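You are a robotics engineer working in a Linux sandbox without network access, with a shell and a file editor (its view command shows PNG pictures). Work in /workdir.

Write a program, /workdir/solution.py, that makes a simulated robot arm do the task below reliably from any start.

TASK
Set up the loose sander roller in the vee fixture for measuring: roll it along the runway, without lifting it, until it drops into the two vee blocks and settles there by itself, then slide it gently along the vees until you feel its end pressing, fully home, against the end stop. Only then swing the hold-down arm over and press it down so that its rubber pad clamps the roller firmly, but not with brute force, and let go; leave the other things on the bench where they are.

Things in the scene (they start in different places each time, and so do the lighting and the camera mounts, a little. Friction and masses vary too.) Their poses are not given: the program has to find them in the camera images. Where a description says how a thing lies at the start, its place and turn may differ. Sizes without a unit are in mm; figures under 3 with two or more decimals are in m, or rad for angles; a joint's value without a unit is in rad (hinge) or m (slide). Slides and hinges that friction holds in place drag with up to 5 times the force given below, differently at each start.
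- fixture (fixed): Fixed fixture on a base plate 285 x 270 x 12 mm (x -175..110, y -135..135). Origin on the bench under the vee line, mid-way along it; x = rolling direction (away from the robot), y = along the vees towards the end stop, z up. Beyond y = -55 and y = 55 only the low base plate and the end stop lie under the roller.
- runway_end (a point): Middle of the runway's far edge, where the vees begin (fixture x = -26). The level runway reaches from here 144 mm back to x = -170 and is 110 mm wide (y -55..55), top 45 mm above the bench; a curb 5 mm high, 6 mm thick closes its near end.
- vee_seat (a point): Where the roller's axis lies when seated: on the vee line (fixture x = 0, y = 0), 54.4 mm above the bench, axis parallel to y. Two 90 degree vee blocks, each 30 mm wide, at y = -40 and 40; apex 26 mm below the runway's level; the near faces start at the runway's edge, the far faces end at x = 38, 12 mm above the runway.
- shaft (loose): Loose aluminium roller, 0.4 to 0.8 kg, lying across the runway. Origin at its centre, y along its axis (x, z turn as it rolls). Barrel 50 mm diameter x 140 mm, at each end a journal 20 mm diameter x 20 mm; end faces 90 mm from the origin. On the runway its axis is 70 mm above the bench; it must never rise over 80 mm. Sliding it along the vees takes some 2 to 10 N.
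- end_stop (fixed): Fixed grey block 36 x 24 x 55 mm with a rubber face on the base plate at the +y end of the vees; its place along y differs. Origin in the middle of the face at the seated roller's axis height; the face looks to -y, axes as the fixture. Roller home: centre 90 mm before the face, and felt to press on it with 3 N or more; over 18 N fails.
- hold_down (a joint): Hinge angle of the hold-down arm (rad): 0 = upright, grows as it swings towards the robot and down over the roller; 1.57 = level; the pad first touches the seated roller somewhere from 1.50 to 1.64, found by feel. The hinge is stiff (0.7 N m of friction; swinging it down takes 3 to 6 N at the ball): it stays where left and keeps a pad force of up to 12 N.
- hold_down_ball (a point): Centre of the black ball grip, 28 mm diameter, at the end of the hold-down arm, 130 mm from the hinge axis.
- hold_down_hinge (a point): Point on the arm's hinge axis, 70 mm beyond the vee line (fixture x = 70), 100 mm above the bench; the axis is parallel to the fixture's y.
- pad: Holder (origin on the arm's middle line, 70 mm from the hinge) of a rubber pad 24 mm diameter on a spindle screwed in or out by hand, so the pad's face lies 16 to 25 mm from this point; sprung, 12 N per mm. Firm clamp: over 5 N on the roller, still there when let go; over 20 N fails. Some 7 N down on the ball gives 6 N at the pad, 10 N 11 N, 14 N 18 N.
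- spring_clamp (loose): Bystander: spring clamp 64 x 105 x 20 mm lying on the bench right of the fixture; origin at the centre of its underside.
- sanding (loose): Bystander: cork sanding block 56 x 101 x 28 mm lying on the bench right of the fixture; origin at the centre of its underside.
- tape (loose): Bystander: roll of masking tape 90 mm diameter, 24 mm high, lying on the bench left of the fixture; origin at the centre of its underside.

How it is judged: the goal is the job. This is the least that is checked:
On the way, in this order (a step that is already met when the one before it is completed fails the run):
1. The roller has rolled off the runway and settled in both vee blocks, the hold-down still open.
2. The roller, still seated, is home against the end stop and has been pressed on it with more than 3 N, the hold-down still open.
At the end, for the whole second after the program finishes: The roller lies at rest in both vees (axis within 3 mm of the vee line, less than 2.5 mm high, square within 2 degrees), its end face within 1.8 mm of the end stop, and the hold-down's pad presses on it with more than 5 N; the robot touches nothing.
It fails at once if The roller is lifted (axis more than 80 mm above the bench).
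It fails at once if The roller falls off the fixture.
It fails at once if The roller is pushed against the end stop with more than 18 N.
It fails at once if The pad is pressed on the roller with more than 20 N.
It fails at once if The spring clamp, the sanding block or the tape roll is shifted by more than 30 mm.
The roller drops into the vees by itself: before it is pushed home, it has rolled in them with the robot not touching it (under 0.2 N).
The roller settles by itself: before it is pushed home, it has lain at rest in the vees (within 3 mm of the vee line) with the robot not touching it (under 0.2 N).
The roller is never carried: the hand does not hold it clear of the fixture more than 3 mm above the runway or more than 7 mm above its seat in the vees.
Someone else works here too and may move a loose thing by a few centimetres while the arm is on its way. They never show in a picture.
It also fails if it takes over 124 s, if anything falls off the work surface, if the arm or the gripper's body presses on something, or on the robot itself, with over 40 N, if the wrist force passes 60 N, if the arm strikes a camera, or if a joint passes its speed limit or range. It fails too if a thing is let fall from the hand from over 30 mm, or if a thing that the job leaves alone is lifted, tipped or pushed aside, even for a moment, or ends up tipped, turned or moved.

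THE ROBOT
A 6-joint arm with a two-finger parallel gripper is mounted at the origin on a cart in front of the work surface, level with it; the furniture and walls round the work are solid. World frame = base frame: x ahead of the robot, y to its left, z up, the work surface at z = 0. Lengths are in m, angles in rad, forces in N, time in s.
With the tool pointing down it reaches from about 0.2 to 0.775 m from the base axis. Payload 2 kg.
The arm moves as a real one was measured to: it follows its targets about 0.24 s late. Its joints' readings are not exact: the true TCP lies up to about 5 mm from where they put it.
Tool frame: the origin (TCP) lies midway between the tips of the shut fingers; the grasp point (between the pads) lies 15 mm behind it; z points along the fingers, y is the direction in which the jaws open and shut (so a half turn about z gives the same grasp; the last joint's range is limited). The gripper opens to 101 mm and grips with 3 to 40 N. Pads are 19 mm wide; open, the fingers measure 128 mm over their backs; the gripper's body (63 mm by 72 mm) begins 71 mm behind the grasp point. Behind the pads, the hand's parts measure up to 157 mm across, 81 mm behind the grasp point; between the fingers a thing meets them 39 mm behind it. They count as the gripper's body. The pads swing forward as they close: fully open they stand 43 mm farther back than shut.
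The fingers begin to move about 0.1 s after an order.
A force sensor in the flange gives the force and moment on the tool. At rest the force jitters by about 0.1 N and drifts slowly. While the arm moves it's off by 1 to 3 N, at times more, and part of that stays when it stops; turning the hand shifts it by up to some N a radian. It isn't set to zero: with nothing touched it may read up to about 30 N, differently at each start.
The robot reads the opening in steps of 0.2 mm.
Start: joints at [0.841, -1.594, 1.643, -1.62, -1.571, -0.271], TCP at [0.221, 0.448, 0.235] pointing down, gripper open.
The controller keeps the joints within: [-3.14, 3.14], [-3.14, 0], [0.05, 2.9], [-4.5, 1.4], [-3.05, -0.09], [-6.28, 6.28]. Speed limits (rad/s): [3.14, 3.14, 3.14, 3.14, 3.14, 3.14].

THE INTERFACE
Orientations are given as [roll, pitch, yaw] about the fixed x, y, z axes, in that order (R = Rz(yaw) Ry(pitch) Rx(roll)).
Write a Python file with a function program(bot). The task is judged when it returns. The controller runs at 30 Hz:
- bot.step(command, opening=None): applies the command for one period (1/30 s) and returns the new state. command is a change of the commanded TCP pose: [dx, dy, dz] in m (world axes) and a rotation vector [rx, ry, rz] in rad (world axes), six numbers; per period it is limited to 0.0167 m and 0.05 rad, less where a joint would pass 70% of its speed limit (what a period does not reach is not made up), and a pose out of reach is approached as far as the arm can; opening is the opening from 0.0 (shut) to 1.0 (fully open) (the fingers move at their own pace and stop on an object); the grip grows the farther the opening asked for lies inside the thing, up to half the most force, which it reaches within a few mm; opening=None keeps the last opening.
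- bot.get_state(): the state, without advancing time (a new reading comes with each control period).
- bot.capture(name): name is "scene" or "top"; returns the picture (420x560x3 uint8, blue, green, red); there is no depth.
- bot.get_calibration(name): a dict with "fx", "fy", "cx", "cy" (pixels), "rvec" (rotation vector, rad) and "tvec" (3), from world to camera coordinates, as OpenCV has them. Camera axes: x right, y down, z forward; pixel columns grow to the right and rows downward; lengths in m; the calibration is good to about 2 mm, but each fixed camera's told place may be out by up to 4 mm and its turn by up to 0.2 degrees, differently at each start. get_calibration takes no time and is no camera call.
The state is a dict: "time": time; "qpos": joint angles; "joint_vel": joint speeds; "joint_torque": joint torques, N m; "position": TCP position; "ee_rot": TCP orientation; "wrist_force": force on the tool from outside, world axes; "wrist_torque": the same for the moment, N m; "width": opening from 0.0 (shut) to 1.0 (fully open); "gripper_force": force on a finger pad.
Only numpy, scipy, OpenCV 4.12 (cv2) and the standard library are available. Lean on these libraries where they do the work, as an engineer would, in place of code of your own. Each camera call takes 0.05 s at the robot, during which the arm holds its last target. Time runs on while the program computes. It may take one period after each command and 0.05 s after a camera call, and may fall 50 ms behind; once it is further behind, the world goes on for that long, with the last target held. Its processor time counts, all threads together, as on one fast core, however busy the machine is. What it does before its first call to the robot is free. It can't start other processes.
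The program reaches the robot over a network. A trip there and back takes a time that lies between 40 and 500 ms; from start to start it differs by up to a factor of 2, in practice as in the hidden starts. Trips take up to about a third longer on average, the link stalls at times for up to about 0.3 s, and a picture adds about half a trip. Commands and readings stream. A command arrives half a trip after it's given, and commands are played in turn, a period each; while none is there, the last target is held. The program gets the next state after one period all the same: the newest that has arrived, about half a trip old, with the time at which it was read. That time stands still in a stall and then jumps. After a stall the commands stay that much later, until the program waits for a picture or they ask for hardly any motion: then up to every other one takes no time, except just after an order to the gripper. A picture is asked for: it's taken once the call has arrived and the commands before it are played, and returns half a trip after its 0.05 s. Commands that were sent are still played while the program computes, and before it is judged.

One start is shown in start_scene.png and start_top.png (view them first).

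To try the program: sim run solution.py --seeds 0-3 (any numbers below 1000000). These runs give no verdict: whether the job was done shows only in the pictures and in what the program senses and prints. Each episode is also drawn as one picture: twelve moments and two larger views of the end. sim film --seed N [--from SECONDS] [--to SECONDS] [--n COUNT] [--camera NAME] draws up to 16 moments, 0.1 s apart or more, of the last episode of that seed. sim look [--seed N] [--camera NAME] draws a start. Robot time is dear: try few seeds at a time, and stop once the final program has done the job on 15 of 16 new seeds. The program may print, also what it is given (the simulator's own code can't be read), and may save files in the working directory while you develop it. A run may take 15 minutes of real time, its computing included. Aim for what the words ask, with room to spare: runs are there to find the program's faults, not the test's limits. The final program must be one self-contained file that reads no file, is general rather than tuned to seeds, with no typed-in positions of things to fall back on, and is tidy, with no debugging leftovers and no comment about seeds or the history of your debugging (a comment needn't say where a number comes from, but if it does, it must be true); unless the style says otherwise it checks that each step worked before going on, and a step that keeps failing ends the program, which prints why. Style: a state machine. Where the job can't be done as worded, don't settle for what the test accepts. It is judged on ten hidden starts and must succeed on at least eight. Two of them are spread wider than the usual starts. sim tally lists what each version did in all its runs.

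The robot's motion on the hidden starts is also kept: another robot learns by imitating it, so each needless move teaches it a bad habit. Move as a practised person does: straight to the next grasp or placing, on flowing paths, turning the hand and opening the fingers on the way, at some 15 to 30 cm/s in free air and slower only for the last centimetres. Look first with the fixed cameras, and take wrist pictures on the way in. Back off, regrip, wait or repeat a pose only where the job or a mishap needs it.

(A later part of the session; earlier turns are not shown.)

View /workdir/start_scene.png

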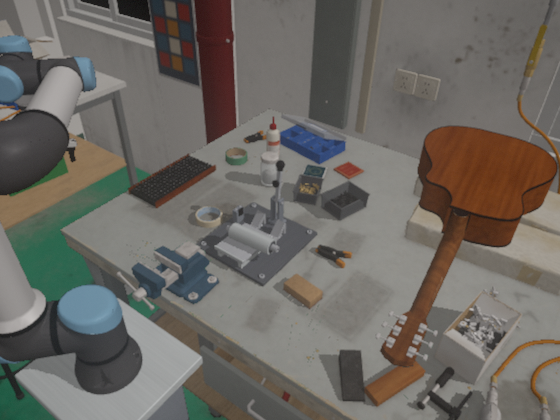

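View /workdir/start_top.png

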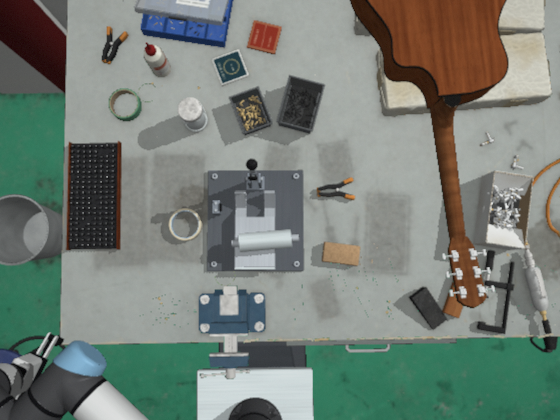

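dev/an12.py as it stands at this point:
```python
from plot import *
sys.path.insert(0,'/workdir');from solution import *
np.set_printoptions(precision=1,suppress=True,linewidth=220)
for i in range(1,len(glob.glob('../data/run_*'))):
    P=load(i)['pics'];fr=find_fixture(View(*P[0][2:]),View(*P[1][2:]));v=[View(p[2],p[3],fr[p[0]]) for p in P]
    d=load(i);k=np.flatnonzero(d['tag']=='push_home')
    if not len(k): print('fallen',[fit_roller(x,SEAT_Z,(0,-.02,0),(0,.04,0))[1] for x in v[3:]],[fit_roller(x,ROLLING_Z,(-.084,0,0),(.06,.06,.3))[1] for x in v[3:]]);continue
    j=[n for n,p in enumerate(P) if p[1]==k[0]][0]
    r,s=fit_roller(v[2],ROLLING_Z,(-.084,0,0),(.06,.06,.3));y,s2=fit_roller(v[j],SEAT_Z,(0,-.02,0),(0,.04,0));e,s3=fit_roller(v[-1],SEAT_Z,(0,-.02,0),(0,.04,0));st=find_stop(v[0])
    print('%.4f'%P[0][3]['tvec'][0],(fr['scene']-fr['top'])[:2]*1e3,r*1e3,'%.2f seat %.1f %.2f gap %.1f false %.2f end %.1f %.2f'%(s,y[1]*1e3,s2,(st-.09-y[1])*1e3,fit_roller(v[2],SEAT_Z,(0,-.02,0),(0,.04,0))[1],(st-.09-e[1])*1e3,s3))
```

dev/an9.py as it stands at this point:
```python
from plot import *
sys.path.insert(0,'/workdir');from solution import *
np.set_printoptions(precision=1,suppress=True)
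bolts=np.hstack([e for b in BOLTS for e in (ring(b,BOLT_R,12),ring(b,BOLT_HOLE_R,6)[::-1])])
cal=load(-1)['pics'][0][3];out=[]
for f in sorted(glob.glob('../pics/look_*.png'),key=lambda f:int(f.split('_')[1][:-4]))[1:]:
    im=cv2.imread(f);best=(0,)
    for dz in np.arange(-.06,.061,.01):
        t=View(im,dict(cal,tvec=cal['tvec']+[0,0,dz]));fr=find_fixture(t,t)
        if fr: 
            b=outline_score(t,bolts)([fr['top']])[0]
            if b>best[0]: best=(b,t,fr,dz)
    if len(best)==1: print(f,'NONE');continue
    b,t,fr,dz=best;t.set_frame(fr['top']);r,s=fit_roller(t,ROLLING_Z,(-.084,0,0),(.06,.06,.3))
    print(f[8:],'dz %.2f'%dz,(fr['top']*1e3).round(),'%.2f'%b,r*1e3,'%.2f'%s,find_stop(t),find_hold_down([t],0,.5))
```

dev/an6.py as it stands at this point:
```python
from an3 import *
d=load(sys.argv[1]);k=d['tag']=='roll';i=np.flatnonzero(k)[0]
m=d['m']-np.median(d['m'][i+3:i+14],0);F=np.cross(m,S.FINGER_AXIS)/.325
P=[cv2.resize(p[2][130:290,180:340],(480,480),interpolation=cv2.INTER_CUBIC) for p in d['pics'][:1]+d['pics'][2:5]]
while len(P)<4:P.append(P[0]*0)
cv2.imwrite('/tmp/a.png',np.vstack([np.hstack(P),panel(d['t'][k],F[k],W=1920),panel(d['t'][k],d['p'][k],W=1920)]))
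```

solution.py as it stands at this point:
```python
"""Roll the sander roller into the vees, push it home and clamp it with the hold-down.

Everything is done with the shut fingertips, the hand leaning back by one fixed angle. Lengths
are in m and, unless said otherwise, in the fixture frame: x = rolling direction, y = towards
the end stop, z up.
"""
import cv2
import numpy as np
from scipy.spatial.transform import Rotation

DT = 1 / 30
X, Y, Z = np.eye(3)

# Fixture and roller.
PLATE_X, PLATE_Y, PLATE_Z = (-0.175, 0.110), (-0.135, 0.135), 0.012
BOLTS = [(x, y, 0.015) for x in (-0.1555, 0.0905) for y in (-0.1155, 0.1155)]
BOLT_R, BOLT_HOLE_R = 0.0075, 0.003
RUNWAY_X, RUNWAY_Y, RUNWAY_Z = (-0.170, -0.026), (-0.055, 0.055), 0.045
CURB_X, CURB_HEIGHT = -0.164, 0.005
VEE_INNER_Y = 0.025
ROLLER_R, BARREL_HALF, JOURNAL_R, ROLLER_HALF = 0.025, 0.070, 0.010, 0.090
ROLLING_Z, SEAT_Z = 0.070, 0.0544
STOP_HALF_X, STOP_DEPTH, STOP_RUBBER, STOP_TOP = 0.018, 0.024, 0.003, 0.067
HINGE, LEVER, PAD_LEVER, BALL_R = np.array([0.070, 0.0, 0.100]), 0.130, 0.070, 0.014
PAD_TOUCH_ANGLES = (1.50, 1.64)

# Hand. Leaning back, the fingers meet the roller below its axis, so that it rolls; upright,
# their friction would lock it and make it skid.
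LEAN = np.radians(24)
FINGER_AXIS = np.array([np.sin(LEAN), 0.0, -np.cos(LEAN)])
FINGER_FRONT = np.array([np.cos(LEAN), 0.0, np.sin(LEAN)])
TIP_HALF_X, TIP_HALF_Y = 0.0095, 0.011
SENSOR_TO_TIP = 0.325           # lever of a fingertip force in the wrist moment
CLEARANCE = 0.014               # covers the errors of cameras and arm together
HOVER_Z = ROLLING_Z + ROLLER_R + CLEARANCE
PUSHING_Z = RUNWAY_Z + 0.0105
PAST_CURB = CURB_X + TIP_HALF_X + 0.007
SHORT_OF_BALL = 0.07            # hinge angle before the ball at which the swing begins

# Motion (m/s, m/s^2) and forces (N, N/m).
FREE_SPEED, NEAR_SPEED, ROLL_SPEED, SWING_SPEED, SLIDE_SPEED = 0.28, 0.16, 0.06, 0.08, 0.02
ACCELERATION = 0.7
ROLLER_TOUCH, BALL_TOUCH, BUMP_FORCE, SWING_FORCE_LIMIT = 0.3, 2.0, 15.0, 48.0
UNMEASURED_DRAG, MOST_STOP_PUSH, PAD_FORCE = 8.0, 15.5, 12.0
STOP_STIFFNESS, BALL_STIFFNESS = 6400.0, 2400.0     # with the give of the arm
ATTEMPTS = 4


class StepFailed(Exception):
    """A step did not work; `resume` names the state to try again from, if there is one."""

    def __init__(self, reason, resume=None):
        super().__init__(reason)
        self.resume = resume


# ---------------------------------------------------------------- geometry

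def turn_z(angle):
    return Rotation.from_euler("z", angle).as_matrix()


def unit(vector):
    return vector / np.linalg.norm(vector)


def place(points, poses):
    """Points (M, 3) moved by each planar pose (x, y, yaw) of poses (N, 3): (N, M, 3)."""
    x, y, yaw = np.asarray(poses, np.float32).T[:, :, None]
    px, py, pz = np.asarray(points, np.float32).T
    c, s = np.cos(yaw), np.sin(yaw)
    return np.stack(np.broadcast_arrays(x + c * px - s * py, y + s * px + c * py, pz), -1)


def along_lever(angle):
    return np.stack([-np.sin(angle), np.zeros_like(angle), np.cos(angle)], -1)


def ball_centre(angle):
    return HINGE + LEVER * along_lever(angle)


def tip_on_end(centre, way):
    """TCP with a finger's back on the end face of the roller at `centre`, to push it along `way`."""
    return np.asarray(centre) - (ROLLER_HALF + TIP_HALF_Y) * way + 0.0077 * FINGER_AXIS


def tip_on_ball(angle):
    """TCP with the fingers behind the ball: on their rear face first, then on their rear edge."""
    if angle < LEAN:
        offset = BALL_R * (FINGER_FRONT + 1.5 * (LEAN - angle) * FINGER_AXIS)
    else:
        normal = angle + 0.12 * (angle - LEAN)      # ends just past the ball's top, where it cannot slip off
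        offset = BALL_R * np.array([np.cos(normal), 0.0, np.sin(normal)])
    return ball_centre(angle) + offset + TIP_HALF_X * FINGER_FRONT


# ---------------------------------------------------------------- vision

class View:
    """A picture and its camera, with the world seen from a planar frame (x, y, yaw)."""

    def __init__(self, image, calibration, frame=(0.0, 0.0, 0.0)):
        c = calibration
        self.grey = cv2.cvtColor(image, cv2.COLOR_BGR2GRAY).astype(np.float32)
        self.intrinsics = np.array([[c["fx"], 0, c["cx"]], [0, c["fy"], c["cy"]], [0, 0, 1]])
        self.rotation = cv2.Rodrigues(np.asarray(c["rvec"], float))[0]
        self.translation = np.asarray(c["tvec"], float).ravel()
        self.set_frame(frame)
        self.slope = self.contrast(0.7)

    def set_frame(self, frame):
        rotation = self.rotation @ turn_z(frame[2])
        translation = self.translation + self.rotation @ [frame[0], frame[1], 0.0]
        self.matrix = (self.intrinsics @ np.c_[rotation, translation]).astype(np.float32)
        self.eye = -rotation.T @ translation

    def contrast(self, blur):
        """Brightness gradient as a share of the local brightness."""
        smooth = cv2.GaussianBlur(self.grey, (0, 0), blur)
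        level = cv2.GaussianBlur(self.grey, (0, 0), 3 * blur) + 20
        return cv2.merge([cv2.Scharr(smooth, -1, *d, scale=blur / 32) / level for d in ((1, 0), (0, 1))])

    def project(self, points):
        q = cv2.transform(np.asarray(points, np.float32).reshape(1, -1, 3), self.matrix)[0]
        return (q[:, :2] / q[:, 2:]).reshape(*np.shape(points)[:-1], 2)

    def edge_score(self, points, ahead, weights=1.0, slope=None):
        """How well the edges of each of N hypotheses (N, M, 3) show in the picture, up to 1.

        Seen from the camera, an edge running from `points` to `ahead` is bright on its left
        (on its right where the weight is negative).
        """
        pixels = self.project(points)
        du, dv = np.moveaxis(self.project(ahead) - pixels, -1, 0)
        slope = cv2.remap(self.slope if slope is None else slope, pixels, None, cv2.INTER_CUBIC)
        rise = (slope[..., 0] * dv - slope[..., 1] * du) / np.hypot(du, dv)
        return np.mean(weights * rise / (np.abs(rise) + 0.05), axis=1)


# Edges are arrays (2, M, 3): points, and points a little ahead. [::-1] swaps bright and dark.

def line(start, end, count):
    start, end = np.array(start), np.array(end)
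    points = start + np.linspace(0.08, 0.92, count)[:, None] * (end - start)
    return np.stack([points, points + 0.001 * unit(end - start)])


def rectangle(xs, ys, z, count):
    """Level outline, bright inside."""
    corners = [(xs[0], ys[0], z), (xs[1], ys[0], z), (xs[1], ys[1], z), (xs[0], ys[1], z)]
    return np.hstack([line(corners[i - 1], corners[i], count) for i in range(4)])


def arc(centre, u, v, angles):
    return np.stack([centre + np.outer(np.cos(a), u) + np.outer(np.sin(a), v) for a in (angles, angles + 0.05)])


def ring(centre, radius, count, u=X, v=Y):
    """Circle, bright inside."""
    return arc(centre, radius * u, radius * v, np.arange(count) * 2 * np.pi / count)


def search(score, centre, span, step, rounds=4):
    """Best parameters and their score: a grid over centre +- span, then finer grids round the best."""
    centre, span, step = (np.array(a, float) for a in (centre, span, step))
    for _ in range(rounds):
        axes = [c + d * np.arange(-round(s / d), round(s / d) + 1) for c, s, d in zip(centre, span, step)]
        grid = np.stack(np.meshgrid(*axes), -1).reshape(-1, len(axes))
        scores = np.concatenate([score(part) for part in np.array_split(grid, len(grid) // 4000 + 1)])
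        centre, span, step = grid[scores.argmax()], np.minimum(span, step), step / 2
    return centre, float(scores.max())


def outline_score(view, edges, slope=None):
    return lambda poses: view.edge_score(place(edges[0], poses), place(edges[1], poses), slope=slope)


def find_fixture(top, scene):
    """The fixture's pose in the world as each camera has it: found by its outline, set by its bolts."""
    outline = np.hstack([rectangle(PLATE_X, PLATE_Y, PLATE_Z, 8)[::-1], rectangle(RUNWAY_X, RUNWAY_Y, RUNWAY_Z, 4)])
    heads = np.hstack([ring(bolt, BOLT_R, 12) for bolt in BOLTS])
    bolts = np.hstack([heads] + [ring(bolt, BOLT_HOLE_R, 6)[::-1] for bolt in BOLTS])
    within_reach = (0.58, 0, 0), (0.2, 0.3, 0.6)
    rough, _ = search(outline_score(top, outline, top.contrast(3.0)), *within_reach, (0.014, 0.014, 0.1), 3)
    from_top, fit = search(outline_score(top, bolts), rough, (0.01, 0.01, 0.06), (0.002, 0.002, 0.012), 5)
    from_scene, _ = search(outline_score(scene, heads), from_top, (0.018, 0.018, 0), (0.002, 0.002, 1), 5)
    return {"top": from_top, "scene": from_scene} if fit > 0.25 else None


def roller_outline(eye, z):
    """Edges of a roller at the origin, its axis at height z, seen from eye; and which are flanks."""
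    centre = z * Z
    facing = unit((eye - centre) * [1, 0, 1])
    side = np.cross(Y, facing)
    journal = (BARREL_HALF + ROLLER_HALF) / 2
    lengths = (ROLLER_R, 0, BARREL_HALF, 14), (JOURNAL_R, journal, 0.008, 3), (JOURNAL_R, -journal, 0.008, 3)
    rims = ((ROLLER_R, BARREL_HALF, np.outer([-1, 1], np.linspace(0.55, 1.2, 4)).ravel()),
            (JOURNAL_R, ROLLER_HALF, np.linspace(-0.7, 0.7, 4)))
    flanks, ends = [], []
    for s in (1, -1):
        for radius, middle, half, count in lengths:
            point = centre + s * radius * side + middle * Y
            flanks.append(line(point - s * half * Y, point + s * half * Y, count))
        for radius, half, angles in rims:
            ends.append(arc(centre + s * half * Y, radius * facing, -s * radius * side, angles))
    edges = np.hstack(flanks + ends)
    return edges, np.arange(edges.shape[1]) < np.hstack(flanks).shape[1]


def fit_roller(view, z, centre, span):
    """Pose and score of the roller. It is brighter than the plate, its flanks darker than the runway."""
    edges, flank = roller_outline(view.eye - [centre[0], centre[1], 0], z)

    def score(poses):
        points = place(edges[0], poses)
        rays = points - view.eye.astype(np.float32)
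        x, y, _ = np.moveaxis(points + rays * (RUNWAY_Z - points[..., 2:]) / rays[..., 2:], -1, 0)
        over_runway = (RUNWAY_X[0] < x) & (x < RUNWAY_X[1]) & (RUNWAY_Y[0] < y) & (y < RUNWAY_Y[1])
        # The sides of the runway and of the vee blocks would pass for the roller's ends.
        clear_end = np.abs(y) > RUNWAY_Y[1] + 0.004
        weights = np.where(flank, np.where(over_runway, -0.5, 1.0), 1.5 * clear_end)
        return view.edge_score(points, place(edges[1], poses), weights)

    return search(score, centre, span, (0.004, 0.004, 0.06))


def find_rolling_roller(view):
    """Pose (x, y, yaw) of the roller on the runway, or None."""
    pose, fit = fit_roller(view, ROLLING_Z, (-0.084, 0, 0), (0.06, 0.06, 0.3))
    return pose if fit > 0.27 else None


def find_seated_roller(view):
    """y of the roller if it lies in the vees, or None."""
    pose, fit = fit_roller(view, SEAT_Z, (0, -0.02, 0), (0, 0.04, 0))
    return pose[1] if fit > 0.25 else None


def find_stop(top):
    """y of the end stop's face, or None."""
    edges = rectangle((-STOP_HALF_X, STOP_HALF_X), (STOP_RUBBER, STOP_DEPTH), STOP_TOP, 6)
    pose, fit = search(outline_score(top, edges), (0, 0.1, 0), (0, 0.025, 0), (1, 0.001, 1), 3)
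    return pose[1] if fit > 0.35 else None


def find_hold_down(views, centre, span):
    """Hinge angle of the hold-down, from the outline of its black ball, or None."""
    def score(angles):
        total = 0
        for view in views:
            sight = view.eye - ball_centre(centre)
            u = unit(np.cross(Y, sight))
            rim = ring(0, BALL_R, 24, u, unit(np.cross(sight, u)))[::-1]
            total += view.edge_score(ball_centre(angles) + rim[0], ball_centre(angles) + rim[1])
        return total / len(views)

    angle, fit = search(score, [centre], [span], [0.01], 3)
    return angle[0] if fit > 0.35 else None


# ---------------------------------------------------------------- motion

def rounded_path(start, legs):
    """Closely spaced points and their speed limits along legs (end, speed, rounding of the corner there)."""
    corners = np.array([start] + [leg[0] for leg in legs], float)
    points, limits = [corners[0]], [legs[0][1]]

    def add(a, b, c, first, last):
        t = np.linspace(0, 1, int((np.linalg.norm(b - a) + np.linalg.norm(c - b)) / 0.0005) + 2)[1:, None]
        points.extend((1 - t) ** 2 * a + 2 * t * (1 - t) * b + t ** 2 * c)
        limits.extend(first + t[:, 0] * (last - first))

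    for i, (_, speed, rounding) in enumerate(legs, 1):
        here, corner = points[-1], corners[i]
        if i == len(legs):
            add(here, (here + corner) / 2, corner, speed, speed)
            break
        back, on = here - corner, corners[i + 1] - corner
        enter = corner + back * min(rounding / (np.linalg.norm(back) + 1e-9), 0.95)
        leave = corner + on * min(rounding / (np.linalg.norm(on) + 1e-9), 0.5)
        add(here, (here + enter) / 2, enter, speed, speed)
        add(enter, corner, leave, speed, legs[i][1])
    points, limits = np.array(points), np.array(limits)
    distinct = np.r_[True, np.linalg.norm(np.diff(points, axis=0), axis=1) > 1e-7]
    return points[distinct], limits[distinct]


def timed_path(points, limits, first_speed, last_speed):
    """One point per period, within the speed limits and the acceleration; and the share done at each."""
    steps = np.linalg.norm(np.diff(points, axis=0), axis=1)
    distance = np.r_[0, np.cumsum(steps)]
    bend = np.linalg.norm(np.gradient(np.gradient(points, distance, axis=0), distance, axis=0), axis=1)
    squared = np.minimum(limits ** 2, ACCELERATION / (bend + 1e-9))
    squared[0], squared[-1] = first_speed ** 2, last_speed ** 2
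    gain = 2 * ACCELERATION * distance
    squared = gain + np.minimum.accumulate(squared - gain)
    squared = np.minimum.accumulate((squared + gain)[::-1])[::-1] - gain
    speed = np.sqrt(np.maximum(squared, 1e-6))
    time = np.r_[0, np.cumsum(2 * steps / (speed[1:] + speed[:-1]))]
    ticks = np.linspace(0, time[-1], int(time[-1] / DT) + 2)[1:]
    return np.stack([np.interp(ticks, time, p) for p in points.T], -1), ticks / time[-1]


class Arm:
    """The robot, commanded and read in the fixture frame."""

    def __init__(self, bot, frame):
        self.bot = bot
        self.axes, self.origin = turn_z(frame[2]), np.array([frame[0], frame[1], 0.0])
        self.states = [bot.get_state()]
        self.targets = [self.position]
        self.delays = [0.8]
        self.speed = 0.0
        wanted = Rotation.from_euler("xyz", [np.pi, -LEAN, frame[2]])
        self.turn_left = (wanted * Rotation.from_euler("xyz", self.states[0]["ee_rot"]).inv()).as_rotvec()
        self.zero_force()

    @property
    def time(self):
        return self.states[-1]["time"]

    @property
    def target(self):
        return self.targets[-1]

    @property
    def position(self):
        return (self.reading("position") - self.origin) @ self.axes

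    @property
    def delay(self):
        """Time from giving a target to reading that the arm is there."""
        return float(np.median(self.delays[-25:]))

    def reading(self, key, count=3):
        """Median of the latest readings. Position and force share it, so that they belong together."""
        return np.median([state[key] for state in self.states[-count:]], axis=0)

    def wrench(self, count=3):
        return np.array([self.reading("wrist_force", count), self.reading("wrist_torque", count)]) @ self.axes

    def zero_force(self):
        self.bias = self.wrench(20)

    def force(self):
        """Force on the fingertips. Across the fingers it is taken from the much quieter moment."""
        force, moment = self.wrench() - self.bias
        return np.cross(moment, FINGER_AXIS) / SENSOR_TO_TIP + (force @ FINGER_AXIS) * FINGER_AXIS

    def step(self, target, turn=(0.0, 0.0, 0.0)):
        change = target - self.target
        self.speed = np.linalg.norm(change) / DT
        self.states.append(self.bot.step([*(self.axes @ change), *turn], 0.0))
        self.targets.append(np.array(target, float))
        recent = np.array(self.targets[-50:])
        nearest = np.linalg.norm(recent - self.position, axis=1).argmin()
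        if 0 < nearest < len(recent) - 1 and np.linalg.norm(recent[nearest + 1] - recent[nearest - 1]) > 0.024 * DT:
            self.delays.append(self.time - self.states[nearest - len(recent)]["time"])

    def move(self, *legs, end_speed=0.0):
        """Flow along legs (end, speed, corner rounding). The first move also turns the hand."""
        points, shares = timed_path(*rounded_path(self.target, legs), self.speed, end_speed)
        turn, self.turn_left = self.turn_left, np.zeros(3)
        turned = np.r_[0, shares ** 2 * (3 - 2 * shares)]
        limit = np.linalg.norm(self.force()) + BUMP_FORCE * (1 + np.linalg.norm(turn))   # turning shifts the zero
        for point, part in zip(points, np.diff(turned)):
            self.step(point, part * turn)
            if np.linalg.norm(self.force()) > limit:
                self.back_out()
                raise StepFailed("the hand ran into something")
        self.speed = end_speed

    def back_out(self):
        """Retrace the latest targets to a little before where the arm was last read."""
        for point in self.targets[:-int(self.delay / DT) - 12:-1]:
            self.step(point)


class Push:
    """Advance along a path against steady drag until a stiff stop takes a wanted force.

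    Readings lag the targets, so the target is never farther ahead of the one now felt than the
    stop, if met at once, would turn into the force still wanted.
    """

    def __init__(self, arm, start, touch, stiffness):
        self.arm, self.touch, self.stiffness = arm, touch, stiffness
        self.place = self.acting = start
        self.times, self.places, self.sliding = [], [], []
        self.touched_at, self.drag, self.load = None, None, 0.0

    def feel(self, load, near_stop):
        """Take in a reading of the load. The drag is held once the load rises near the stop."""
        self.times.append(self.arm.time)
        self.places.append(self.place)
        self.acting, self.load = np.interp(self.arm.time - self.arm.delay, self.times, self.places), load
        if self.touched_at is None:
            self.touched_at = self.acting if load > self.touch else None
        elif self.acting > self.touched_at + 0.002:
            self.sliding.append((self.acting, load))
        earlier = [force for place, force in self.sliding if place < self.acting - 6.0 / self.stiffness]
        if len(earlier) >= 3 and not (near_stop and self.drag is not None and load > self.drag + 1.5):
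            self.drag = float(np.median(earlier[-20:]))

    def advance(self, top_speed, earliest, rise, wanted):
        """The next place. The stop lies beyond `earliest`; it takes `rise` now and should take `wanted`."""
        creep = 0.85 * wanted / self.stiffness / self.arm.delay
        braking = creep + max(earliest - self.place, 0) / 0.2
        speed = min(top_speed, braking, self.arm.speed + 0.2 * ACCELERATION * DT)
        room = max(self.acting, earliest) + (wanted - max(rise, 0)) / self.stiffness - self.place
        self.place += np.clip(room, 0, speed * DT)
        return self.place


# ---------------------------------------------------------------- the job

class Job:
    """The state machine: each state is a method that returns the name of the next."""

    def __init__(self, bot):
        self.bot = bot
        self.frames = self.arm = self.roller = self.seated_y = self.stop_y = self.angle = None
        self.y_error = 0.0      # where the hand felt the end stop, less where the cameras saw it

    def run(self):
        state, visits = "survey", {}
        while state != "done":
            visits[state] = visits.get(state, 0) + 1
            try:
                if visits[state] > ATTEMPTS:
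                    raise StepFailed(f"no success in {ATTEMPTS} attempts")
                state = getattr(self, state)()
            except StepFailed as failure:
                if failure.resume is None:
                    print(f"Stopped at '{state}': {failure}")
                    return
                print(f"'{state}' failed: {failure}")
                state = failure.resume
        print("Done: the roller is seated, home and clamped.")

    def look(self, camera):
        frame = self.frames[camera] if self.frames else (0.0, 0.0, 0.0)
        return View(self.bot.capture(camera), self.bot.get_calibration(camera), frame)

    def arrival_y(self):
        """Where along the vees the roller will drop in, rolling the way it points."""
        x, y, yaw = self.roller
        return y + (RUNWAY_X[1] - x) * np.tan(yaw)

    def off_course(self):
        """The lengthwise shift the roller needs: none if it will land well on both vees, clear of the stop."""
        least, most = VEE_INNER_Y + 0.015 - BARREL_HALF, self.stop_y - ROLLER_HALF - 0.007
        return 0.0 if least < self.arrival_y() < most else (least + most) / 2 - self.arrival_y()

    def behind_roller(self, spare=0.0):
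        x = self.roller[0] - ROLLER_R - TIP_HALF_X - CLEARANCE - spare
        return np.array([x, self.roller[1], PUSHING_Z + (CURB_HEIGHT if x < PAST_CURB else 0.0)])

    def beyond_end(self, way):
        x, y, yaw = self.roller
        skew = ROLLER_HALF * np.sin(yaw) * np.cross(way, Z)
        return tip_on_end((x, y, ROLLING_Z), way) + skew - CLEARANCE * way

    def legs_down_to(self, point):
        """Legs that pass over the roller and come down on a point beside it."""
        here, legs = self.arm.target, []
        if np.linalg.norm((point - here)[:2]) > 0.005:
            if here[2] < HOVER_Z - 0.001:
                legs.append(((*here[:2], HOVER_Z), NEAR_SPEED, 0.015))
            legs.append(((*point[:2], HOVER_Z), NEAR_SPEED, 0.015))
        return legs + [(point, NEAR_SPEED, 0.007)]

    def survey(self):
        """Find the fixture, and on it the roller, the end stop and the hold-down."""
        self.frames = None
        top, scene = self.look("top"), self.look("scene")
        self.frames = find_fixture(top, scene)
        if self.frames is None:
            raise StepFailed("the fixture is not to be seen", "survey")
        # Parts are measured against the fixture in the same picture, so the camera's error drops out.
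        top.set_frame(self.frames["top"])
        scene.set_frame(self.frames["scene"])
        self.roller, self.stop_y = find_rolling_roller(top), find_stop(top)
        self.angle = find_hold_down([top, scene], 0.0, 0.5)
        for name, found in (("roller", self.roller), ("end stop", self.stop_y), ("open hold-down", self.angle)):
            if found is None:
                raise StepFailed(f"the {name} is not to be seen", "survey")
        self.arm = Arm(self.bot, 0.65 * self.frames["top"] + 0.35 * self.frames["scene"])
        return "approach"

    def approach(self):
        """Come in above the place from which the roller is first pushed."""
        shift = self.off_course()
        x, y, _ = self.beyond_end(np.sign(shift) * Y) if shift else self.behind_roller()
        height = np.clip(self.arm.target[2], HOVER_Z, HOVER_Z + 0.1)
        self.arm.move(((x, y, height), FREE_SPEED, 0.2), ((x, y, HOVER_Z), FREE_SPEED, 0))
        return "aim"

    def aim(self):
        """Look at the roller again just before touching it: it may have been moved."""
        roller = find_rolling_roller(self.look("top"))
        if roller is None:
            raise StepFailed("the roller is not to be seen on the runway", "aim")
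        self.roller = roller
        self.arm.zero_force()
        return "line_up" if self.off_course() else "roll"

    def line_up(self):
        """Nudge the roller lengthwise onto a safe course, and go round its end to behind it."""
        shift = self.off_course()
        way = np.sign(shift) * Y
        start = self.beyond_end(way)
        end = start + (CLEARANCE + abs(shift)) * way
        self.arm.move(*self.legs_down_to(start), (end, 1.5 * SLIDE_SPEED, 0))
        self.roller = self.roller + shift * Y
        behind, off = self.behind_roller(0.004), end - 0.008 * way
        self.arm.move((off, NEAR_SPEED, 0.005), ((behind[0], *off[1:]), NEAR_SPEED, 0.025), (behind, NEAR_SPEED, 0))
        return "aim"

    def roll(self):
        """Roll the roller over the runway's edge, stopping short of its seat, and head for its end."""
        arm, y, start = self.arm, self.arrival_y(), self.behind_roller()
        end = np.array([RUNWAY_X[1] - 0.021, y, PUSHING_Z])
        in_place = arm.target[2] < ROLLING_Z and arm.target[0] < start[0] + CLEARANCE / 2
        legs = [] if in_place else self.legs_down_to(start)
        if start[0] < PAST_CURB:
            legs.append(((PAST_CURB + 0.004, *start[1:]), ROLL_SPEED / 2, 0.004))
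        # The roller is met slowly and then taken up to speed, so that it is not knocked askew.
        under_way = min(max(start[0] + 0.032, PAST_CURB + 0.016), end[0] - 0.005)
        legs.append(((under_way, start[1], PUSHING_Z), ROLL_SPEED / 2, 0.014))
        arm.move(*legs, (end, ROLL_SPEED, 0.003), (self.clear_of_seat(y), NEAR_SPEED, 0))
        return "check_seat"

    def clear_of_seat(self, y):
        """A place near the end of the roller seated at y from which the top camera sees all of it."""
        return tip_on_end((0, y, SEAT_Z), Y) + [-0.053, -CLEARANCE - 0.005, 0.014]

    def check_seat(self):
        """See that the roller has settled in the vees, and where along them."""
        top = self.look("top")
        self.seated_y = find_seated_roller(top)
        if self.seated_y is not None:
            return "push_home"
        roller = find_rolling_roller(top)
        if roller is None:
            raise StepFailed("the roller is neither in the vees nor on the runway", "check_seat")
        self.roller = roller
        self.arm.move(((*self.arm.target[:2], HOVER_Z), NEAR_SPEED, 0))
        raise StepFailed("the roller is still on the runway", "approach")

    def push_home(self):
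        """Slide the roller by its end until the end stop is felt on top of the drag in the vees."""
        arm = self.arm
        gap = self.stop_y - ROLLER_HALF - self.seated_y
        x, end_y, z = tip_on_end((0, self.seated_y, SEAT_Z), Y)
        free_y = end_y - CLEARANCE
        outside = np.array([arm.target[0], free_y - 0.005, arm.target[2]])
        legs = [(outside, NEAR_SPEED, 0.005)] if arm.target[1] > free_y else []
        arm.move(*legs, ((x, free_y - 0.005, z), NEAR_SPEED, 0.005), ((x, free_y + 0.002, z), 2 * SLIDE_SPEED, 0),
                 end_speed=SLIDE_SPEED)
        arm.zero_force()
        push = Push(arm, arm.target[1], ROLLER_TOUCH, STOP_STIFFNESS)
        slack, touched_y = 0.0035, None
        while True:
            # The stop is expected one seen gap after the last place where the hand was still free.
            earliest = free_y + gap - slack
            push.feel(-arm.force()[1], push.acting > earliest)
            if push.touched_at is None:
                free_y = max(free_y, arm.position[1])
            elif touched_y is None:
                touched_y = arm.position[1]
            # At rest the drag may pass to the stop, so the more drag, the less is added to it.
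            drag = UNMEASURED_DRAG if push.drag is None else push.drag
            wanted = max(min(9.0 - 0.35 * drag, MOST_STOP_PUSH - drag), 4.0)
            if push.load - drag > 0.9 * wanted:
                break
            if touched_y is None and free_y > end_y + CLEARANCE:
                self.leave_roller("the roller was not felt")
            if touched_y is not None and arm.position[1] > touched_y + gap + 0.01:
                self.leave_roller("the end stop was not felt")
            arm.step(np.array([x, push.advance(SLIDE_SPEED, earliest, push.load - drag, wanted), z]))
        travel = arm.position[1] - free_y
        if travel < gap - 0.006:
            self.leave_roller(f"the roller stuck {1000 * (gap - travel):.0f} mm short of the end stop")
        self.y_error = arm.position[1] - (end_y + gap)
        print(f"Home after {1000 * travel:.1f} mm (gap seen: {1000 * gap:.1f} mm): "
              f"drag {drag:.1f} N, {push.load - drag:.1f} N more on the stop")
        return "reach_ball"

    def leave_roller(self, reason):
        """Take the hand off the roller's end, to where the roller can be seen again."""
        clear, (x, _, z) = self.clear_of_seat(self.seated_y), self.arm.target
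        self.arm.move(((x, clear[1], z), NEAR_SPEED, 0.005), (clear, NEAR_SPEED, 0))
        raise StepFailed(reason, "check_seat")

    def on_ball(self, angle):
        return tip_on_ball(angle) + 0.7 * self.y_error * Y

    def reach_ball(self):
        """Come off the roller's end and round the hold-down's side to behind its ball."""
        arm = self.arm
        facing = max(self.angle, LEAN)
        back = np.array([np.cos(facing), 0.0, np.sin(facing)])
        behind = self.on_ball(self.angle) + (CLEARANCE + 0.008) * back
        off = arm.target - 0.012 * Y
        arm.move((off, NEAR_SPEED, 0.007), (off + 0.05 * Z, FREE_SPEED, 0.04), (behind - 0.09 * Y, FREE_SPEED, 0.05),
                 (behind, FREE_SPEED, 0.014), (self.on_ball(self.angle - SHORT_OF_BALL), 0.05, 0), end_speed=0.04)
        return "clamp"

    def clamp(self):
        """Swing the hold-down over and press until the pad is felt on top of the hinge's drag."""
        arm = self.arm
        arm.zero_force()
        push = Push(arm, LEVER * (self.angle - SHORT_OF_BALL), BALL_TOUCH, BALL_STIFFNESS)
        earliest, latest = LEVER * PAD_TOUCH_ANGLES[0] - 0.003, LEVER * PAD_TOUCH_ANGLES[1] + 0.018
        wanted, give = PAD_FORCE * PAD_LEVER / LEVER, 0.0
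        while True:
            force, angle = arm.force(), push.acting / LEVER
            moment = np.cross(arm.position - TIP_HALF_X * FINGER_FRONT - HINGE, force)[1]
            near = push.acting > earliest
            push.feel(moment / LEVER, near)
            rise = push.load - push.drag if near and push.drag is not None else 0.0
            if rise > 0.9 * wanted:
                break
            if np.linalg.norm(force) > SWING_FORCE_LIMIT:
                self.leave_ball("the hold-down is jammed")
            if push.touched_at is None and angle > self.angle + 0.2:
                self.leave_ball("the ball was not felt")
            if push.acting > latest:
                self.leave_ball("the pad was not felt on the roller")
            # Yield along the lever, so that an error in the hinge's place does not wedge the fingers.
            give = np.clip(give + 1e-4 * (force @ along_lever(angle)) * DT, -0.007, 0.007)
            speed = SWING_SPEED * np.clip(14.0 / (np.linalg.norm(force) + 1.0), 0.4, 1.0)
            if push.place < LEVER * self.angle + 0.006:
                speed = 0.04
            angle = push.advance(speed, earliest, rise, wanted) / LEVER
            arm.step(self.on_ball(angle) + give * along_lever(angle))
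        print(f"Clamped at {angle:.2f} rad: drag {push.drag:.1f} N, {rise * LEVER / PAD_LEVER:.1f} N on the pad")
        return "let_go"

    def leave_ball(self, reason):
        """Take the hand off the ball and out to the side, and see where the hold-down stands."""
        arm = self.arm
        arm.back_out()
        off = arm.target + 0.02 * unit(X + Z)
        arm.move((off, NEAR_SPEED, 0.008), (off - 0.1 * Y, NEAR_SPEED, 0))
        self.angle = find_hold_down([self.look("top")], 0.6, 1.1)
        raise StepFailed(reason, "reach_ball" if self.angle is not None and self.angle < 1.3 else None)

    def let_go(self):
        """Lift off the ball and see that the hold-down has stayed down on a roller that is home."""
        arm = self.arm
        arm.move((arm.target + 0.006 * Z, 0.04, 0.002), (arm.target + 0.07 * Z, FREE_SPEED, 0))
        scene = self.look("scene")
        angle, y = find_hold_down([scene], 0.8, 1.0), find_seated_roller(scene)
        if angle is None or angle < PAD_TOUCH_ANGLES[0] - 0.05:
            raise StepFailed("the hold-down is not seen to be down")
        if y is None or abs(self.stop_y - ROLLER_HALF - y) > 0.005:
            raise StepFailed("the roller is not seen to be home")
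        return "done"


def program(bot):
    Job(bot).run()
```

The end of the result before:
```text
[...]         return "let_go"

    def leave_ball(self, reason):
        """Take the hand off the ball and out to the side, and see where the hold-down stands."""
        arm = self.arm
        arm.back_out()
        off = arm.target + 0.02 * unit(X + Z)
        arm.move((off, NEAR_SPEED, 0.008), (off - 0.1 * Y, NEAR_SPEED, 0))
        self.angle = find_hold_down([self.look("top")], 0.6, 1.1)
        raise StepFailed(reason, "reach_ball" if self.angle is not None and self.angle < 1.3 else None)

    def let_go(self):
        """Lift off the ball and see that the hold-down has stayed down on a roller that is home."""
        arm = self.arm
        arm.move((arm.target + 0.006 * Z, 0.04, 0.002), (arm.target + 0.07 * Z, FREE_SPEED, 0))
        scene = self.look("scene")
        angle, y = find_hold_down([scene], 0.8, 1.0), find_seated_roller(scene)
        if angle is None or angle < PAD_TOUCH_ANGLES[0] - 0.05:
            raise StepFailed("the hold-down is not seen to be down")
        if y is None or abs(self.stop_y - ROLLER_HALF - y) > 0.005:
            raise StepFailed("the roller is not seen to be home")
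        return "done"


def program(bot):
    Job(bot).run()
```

```bash
cd /workdir; python3 - <<'E'
s=open('solution.py').read()
a=s.index("    def score(poses):\n        points = place");b=s.index("def find_rolling_roller")
s=s[:a]+'''    def weights(poses):
        points = place(edges[0], poses)
        rays = points - view.eye.astype(np.float32)
        x, y, _ = np.moveaxis(points + rays * (RUNWAY_Z - points[..., 2:]) / rays[..., 2:], -1, 0)
        over_runway = (RUNWAY_X[0] < x) & (x < RUNWAY_X[1]) & (RUNWAY_Y[0] < y) & (y < RUNWAY_Y[1])
        # The sides of the runway and of the vee blocks would pass for the roller's ends.
        clear_end = np.abs(y) > RUNWAY_Y[1] + 0.004
        return np.where(flank, np.where(over_runway, -0.8, 1.0), 1.5 * clear_end)

    def score(poses, weight):
        return view.edge_score(place(edges[0], poses), place(edges[1], poses), weight)

    rough, _ = search(lambda poses: score(poses, weights(poses)), centre, span, (0.004, 0.004, 0.06), 2)
    # The weights are held for the fine fit, lest it be drawn to where more edges count.
    held = weights([rough])
    return search(lambda poses: score(poses, held), rough, np.minimum(span, (0.006, 0.006, 0.09)), (0.001, 0.001, 0.015), 3)


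'''+s[b:]
open('solution.py','w').write(s)
E
cd dev; python3 an12.py; cat >> an9.py <<'E'
    c=t.project(np.array([r[0],-.025,.07])).astype(int)-[40,21]
    I=cv2.resize(im[c[1]:c[1]+42,c[0]:c[0]+80],None,fx=4,fy=4,interpolation=cv2.INTER_CUBIC)
    for p in (t.project(place(roller_outline(t.eye-[r[0],r[1],0],ROLLING_Z)[0][0],[r])[0])-c+.5)*4-.5: cv2.circle(I,tuple(np.round(p).astype(int).tolist()),1,(0,0,255),-1)
    cv2.putText(I,f[13:-4]+str(r*1e3)+'%.2f'%s,(5,12),0,.45,(0,255,255));out.append(I)
while len(out)%6:out.append(out[0]*0)
cv2.imwrite('/tmp/a.png',np.vstack([np.hstack(out[i:i+6]) for i in range(0,len(out),6)]))
E
python3 an9.py >/dev/null
```

View /tmp/a.png

```text
-0.0661 [-2.6  0.5] [-80.2 -25.8  67.5] 0.62 seat -22.2 0.53 gap 30.8 false 0.00 end 0.3 0.36
-0.0736 [ 4.9 -3.8] [-93.2 -26.   52.5] 0.55 seat -21.5 0.50 gap 21.3 false -0.02 end -0.5 0.62
-0.0674 [0.5 4. ] [-102.8  -21.   -22.5] 0.60 seat -15.5 0.43 gap 17.0 false -0.06 end 1.0 0.43
-0.0592 [-6.8  3.2] [-107.8  -31.5    7.5] 0.63 seat -28.0 0.50 gap 33.2 false 0.05 end 0.3 0.34
-0.0688 [1.2 1.4] [-106.5  -35.8   18.8] 0.58 seat -32.8 0.45 gap 31.8 false -0.04 end 2.0 0.37
-0.0684 [-1.   0.6] [-102.   -19.    78.8] 0.67 seat -14.0 0.65 gap 12.3 false -0.04 end -1.0 0.38
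-0.0933 [-4.5 -1.1] [-76.8 -20.8 -45. ] 0.61 seat -24.2 0.48 gap 30.8 false -0.05 end 0.0 0.35
-0.0979 [2.6 5.5] [-97.2 -23.2 -90. ] 0.57 seat -29.0 0.48 gap 33.0 false -0.04 end 1.0 0.43
fallen [0.14385282670262547, 0.07698279063596486, 0.03324790454701399] [0.2258248752174728, 0.20370756063199447, 0.203180758593039]
-0.0827 [3.8 2.1] [-75.3 -28.8  60. ] 0.51 seat -25.5 0.47 gap 21.3 false -0.04 end 1.5 0.41
-0.0797 [-0.6  0.4] [-104.   -17.2  -33.8] 0.60 seat -22.0 0.61 gap 30.5 false 0.02 end 1.8 0.46
-0.0657 [-3.9  4.1] [-73.3 -36.8   7.5] 0.45 seat -35.8 0.55 gap 43.5 false -0.01 end 43.5 0.55
-0.0981 [-0.8 -5.3] [-104.5  -18.5 -101.2] 0.71 seat -26.8 0.51 gap 23.0 false 0.01 end 0.0 0.40
-0.0579 [-1.4  0.9] [-109.   -18.3  -41.2] 0.57 seat -23.8 0.45 gap 32.0 false -0.04 end -1.0 0.40
-0.0709 [6.4 2.5] [-94.  -35.2 -63.8] 0.61 seat -27.8 0.55 gap 27.5 false 0.04 end 0.5 0.67
-0.0657 [-3.9  4.1] [-73.5 -37.    3.8] 0.50 seat -15.8 0.74 gap 23.5 false -0.01 end -1.7 0.64
-0.0688 [1.2 1.4] [-106.8  -35.2   37.5] 0.57 seat -20.8 0.44 gap 19.8 false -0.04 end 2.3 0.38
-0.0684 [-1.   0.6] [-101.8  -19.    78.8] 0.68 seat -17.0 0.59 gap 15.3 false -0.03 end -1.2 0.37
```

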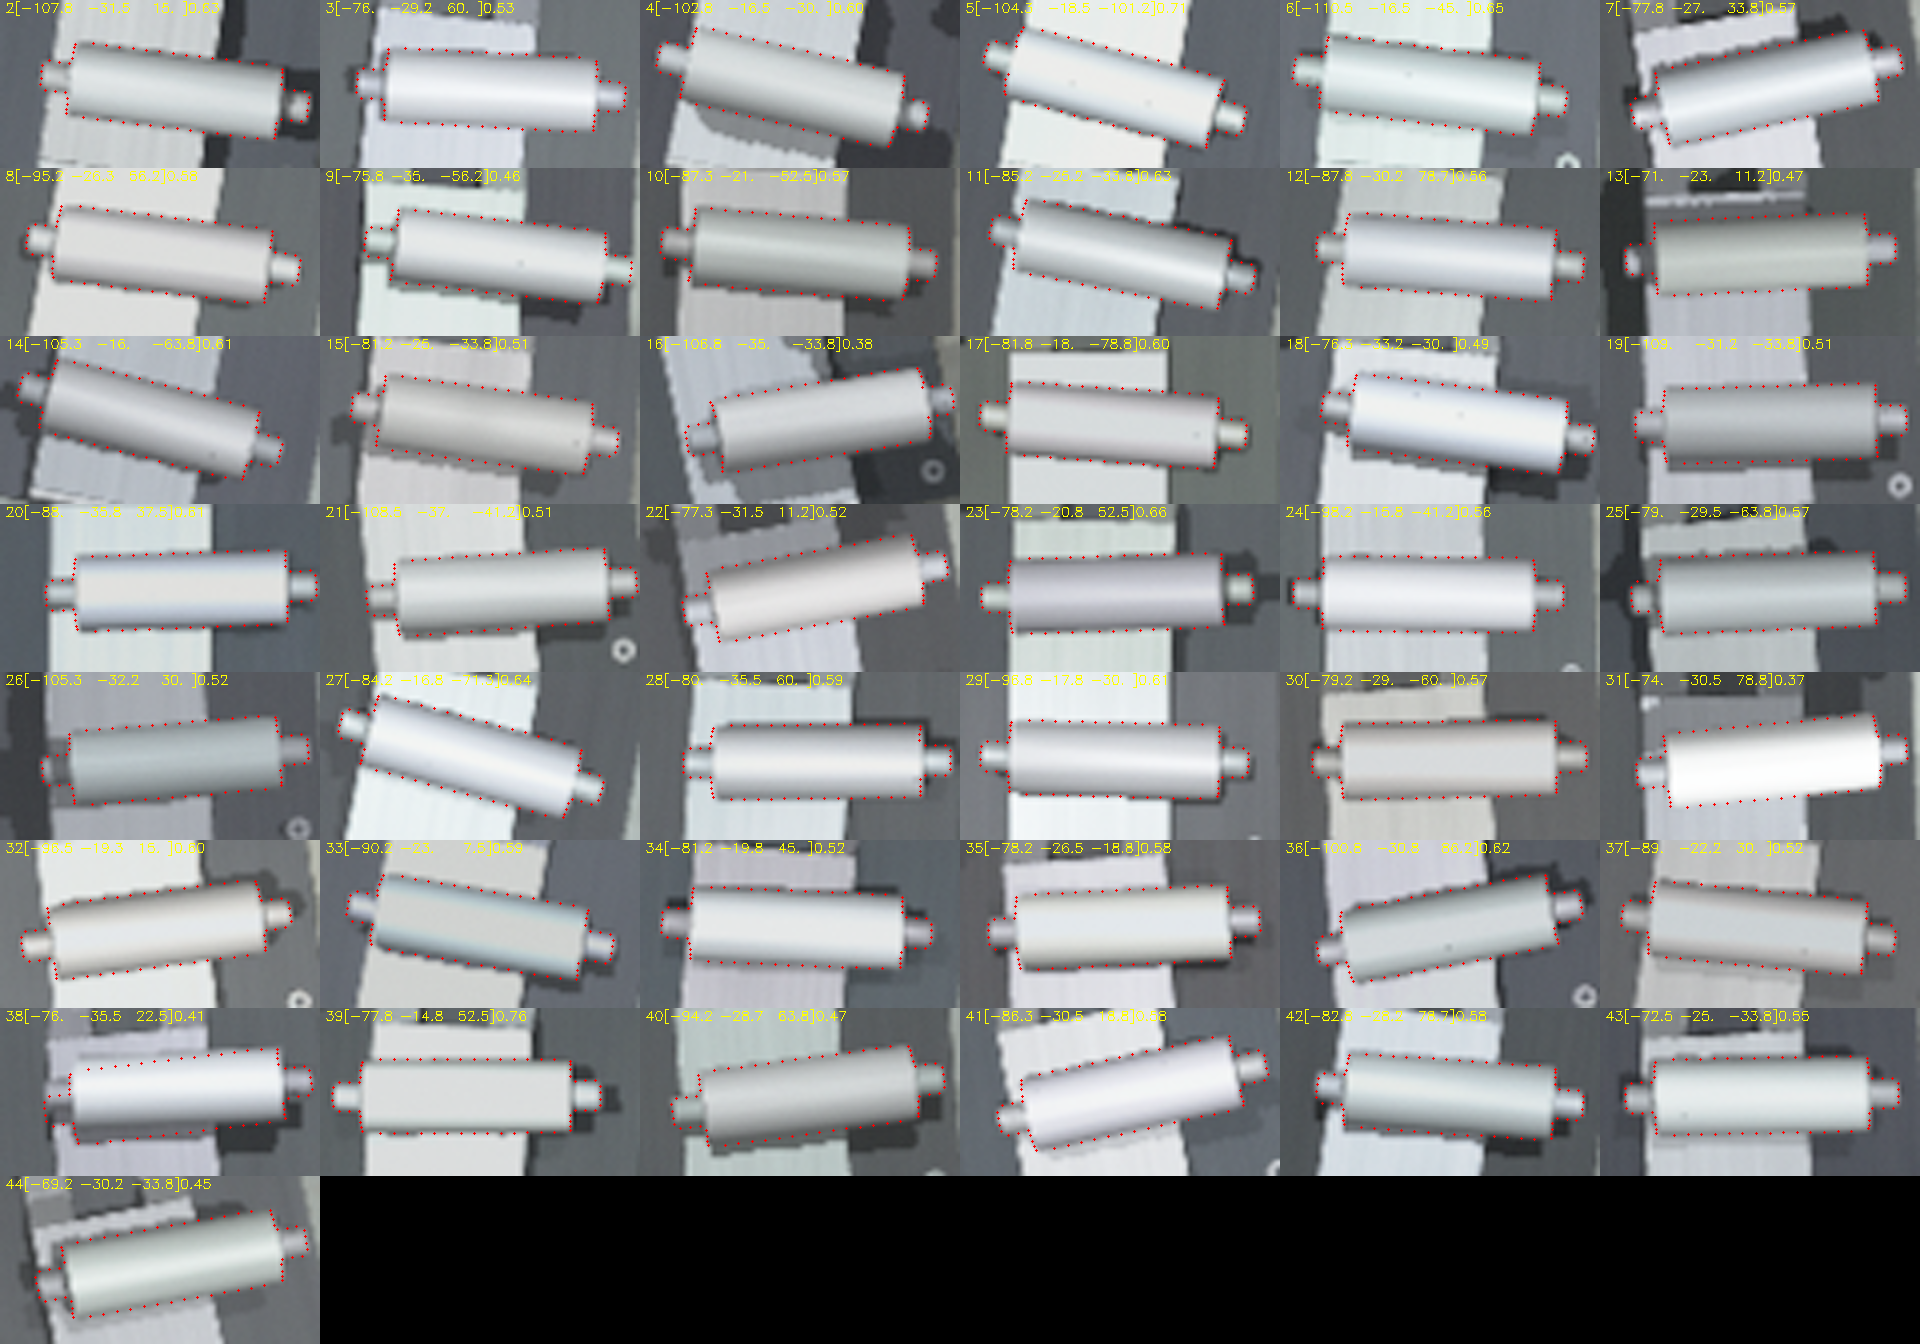

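```bash
cd /workdir; python3 - <<'E'
s=open('solution.py').read()
def rep(a,b):
    global s
    assert s.count(a)==1,a
    s=s.replace(a,b)
rep("""    return search(lambda poses: score(poses, held), rough, np.minimum(span, (0.006, 0.006, 0.09)), (0.001, 0.001, 0.015), 3)
""","""    near = np.minimum(span, (0.006, 0.006, 0.09))
    return search(lambda poses: score(poses, held), rough, near, (0.001, 0.001, 0.015), 3)
""")
rep("earliest = free_y + gap - slack","earliest = min(free_y, end_y + 0.005) + gap - slack")
rep("0.7 * self.y_error * Y","self.y_error * Y")
rep("give + 1e-4 * (force","give + YIELD_RATE * (force")
rep("ATTEMPTS = 4","YIELD_RATE = 1e-4               # m/s per N along the hold-down's lever\nATTEMPTS = 4")
rep("                speed = 0.04\n","                speed = SWING_SPEED / 2\n")
rep("""(behind, FREE_SPEED, 0.014), (self.on_ball(self.angle - SHORT_OF_BALL), 0.05, 0), end_speed=0.04)""",
"""(behind, FREE_SPEED, 0.014), (self.on_ball(self.angle - SHORT_OF_BALL), 0.05, 0),
                 end_speed=SWING_SPEED / 2)""")
rep("""HOVER_Z = ROLLING_Z + ROLLER_R + CLEARANCE
PUSHING_Z = RUNWAY_Z + 0.0105
PAST_CURB = CURB_X + TIP_HALF_X + 0.007
""","""HOVER_Z = ROLLING_Z + ROLLER_R + CLEARANCE      # TCP height for passing over the roller
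PUSHING_Z = RUNWAY_Z + 0.0105                   # TCP height for rolling it
PAST_CURB = CURB_X + TIP_HALF_X + 0.007         # TCP x from which the fingers are clear of the curb
""")
open('solution.py','w').write(s)
E
awk 'length>120' solution.py; python3 dev/mock.py; md5sum solution.py; sim run solution.py --seeds 100-107 | grep -v printed
```

```text
Home after 25.3 mm (gap seen: 23.8 mm): drag 4.0 N, 7.2 N more on the stop
Clamped at 1.60 rad: drag 8.1 N, 11.1 N on the pad
Done: the roller is seated, home and clamped.
22.0 0.5666666666666664
c2ee408d16f97da5c9eea92efbb7763d  solution.py
seed 100: ran (28.35 s, 0.22 s of it while the program computed)
  peaks (forces smoothed over 0.04 s; joint_speed as a share of its limit): {'wrist_N': 13.51, 'joint_speed': 0.25}
    Home after 21.7 mm (gap seen: 20.3 mm): drag 2.3 N, 7.4 N more on the stop
    Clamped at 1.61 rad: drag 5.9 N, 10.9 N on the pad
    Done: the roller is seated, home and clamped.
seed 101: ran (28.27 s, 0.23 s of it while the program computed)
  peaks (forces smoothed over 0.04 s; joint_speed as a share of its limit): {'wrist_N': 12.85, 'joint_speed': 0.27}
    Home after 21.0 mm (gap seen: 20.0 mm): drag 2.1 N, 7.5 N more on the stop
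    Clamped at 1.62 rad: drag 6.5 N, 10.9 N on the pad
    Done: the roller is seated, home and clamped.
seed 102: ran (26.06 s, 0.23 s of it while the program computed)
  peaks (forces smoothed over 0.04 s; joint_speed as a share of its limit): {'wrist_N': 14.27, 'joint_speed': 0.25}
    Home after 22.9 mm (gap seen: 23.0 mm): drag 1.9 N, 7.5 N more on the stop
    Clamped at 1.59 rad: drag 6.0 N, 11.0 N on the pad
    Done: the roller is seated, home and clamped.
seed 103: stopped at 4.14 s: the arm or the gripper's body pressed on something with over 40 N (arm upper on bench_vice_c21) (4.14 s, 0.15 s of it while the program computed)
  peaks (forces smoothed over 0.04 s; joint_speed as a share of its limit): {'wrist_N': 0.82, 'joint_speed': 0.36}
seed 104: ran (29.29 s, 0.2 s of it while the program computed)
  peaks (forces smoothed over 0.04 s; joint_speed as a share of its limit): {'wrist_N': 13.87, 'joint_speed': 0.26}
    Home after 36.9 mm (gap seen: 35.8 mm): drag 2.2 N, 7.5 N more on the stop
    Clamped at 1.59 rad: drag 6.5 N, 10.9 N on the pad
    Done: the roller is seated, home and clamped.
seed 105: ran (29.64 s, 0.22 s of it while the program computed)
  peaks (forces smoothed over 0.04 s; joint_speed as a share of its limit): {'wrist_N': 13.48, 'joint_speed': 0.25}
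    Home after 18.5 mm (gap seen: 17.5 mm): drag 1.2 N, 7.7 N more on the stop
    Clamped at 1.66 rad: drag 6.6 N, 11.2 N on the pad
    Done: the roller is seated, home and clamped.
seed 106: ran (30.12 s, 0.22 s of it while the program computed)
  peaks (forces smoothed over 0.04 s; joint_speed as a share of its limit): {'wrist_N': 12.69, 'joint_speed': 0.28}
    Home after 24.0 mm (gap seen: 23.3 mm): drag 0.9 N, 7.9 N more on the stop
    Clamped at 1.57 rad: drag 6.5 N, 10.8 N on the pad
    Done: the roller is seated, home and clamped.
seed 107: ran (33.0 s, 0.29 s of it while the program computed)
  peaks (forces smoothed over 0.04 s; joint_speed as a share of its limit): {'wrist_N': 11.01, 'joint_speed': 0.26}
    Home after 26.8 mm (gap seen: 26.3 mm): drag 2.0 N, 7.5 N more on the stop
    Clamped at 1.66 rad: drag 3.7 N, 11.0 N on the pad
    Done: the roller is seated, home and clamped.
seed 100 drawn, picture: /workdir/pics/film_35_100.png
seed 101 drawn, picture: /workdir/pics/film_35_101.png
seed 102 drawn, picture: /workdir/pics/film_35_102.png
seed 103 drawn, picture: /workdir/pics/film_35_103.png
seed 104 drawn, picture: /workdir/pics/film_35_104.png
seed 105 drawn, picture: /workdir/pics/film_35_105.png
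seed 106 drawn, picture: /workdir/pics/film_35_106.png
seed 107 drawn, picture: /workdir/pics/film_35_107.png
8 run
```

View /workdir/pics/film_35_103.png

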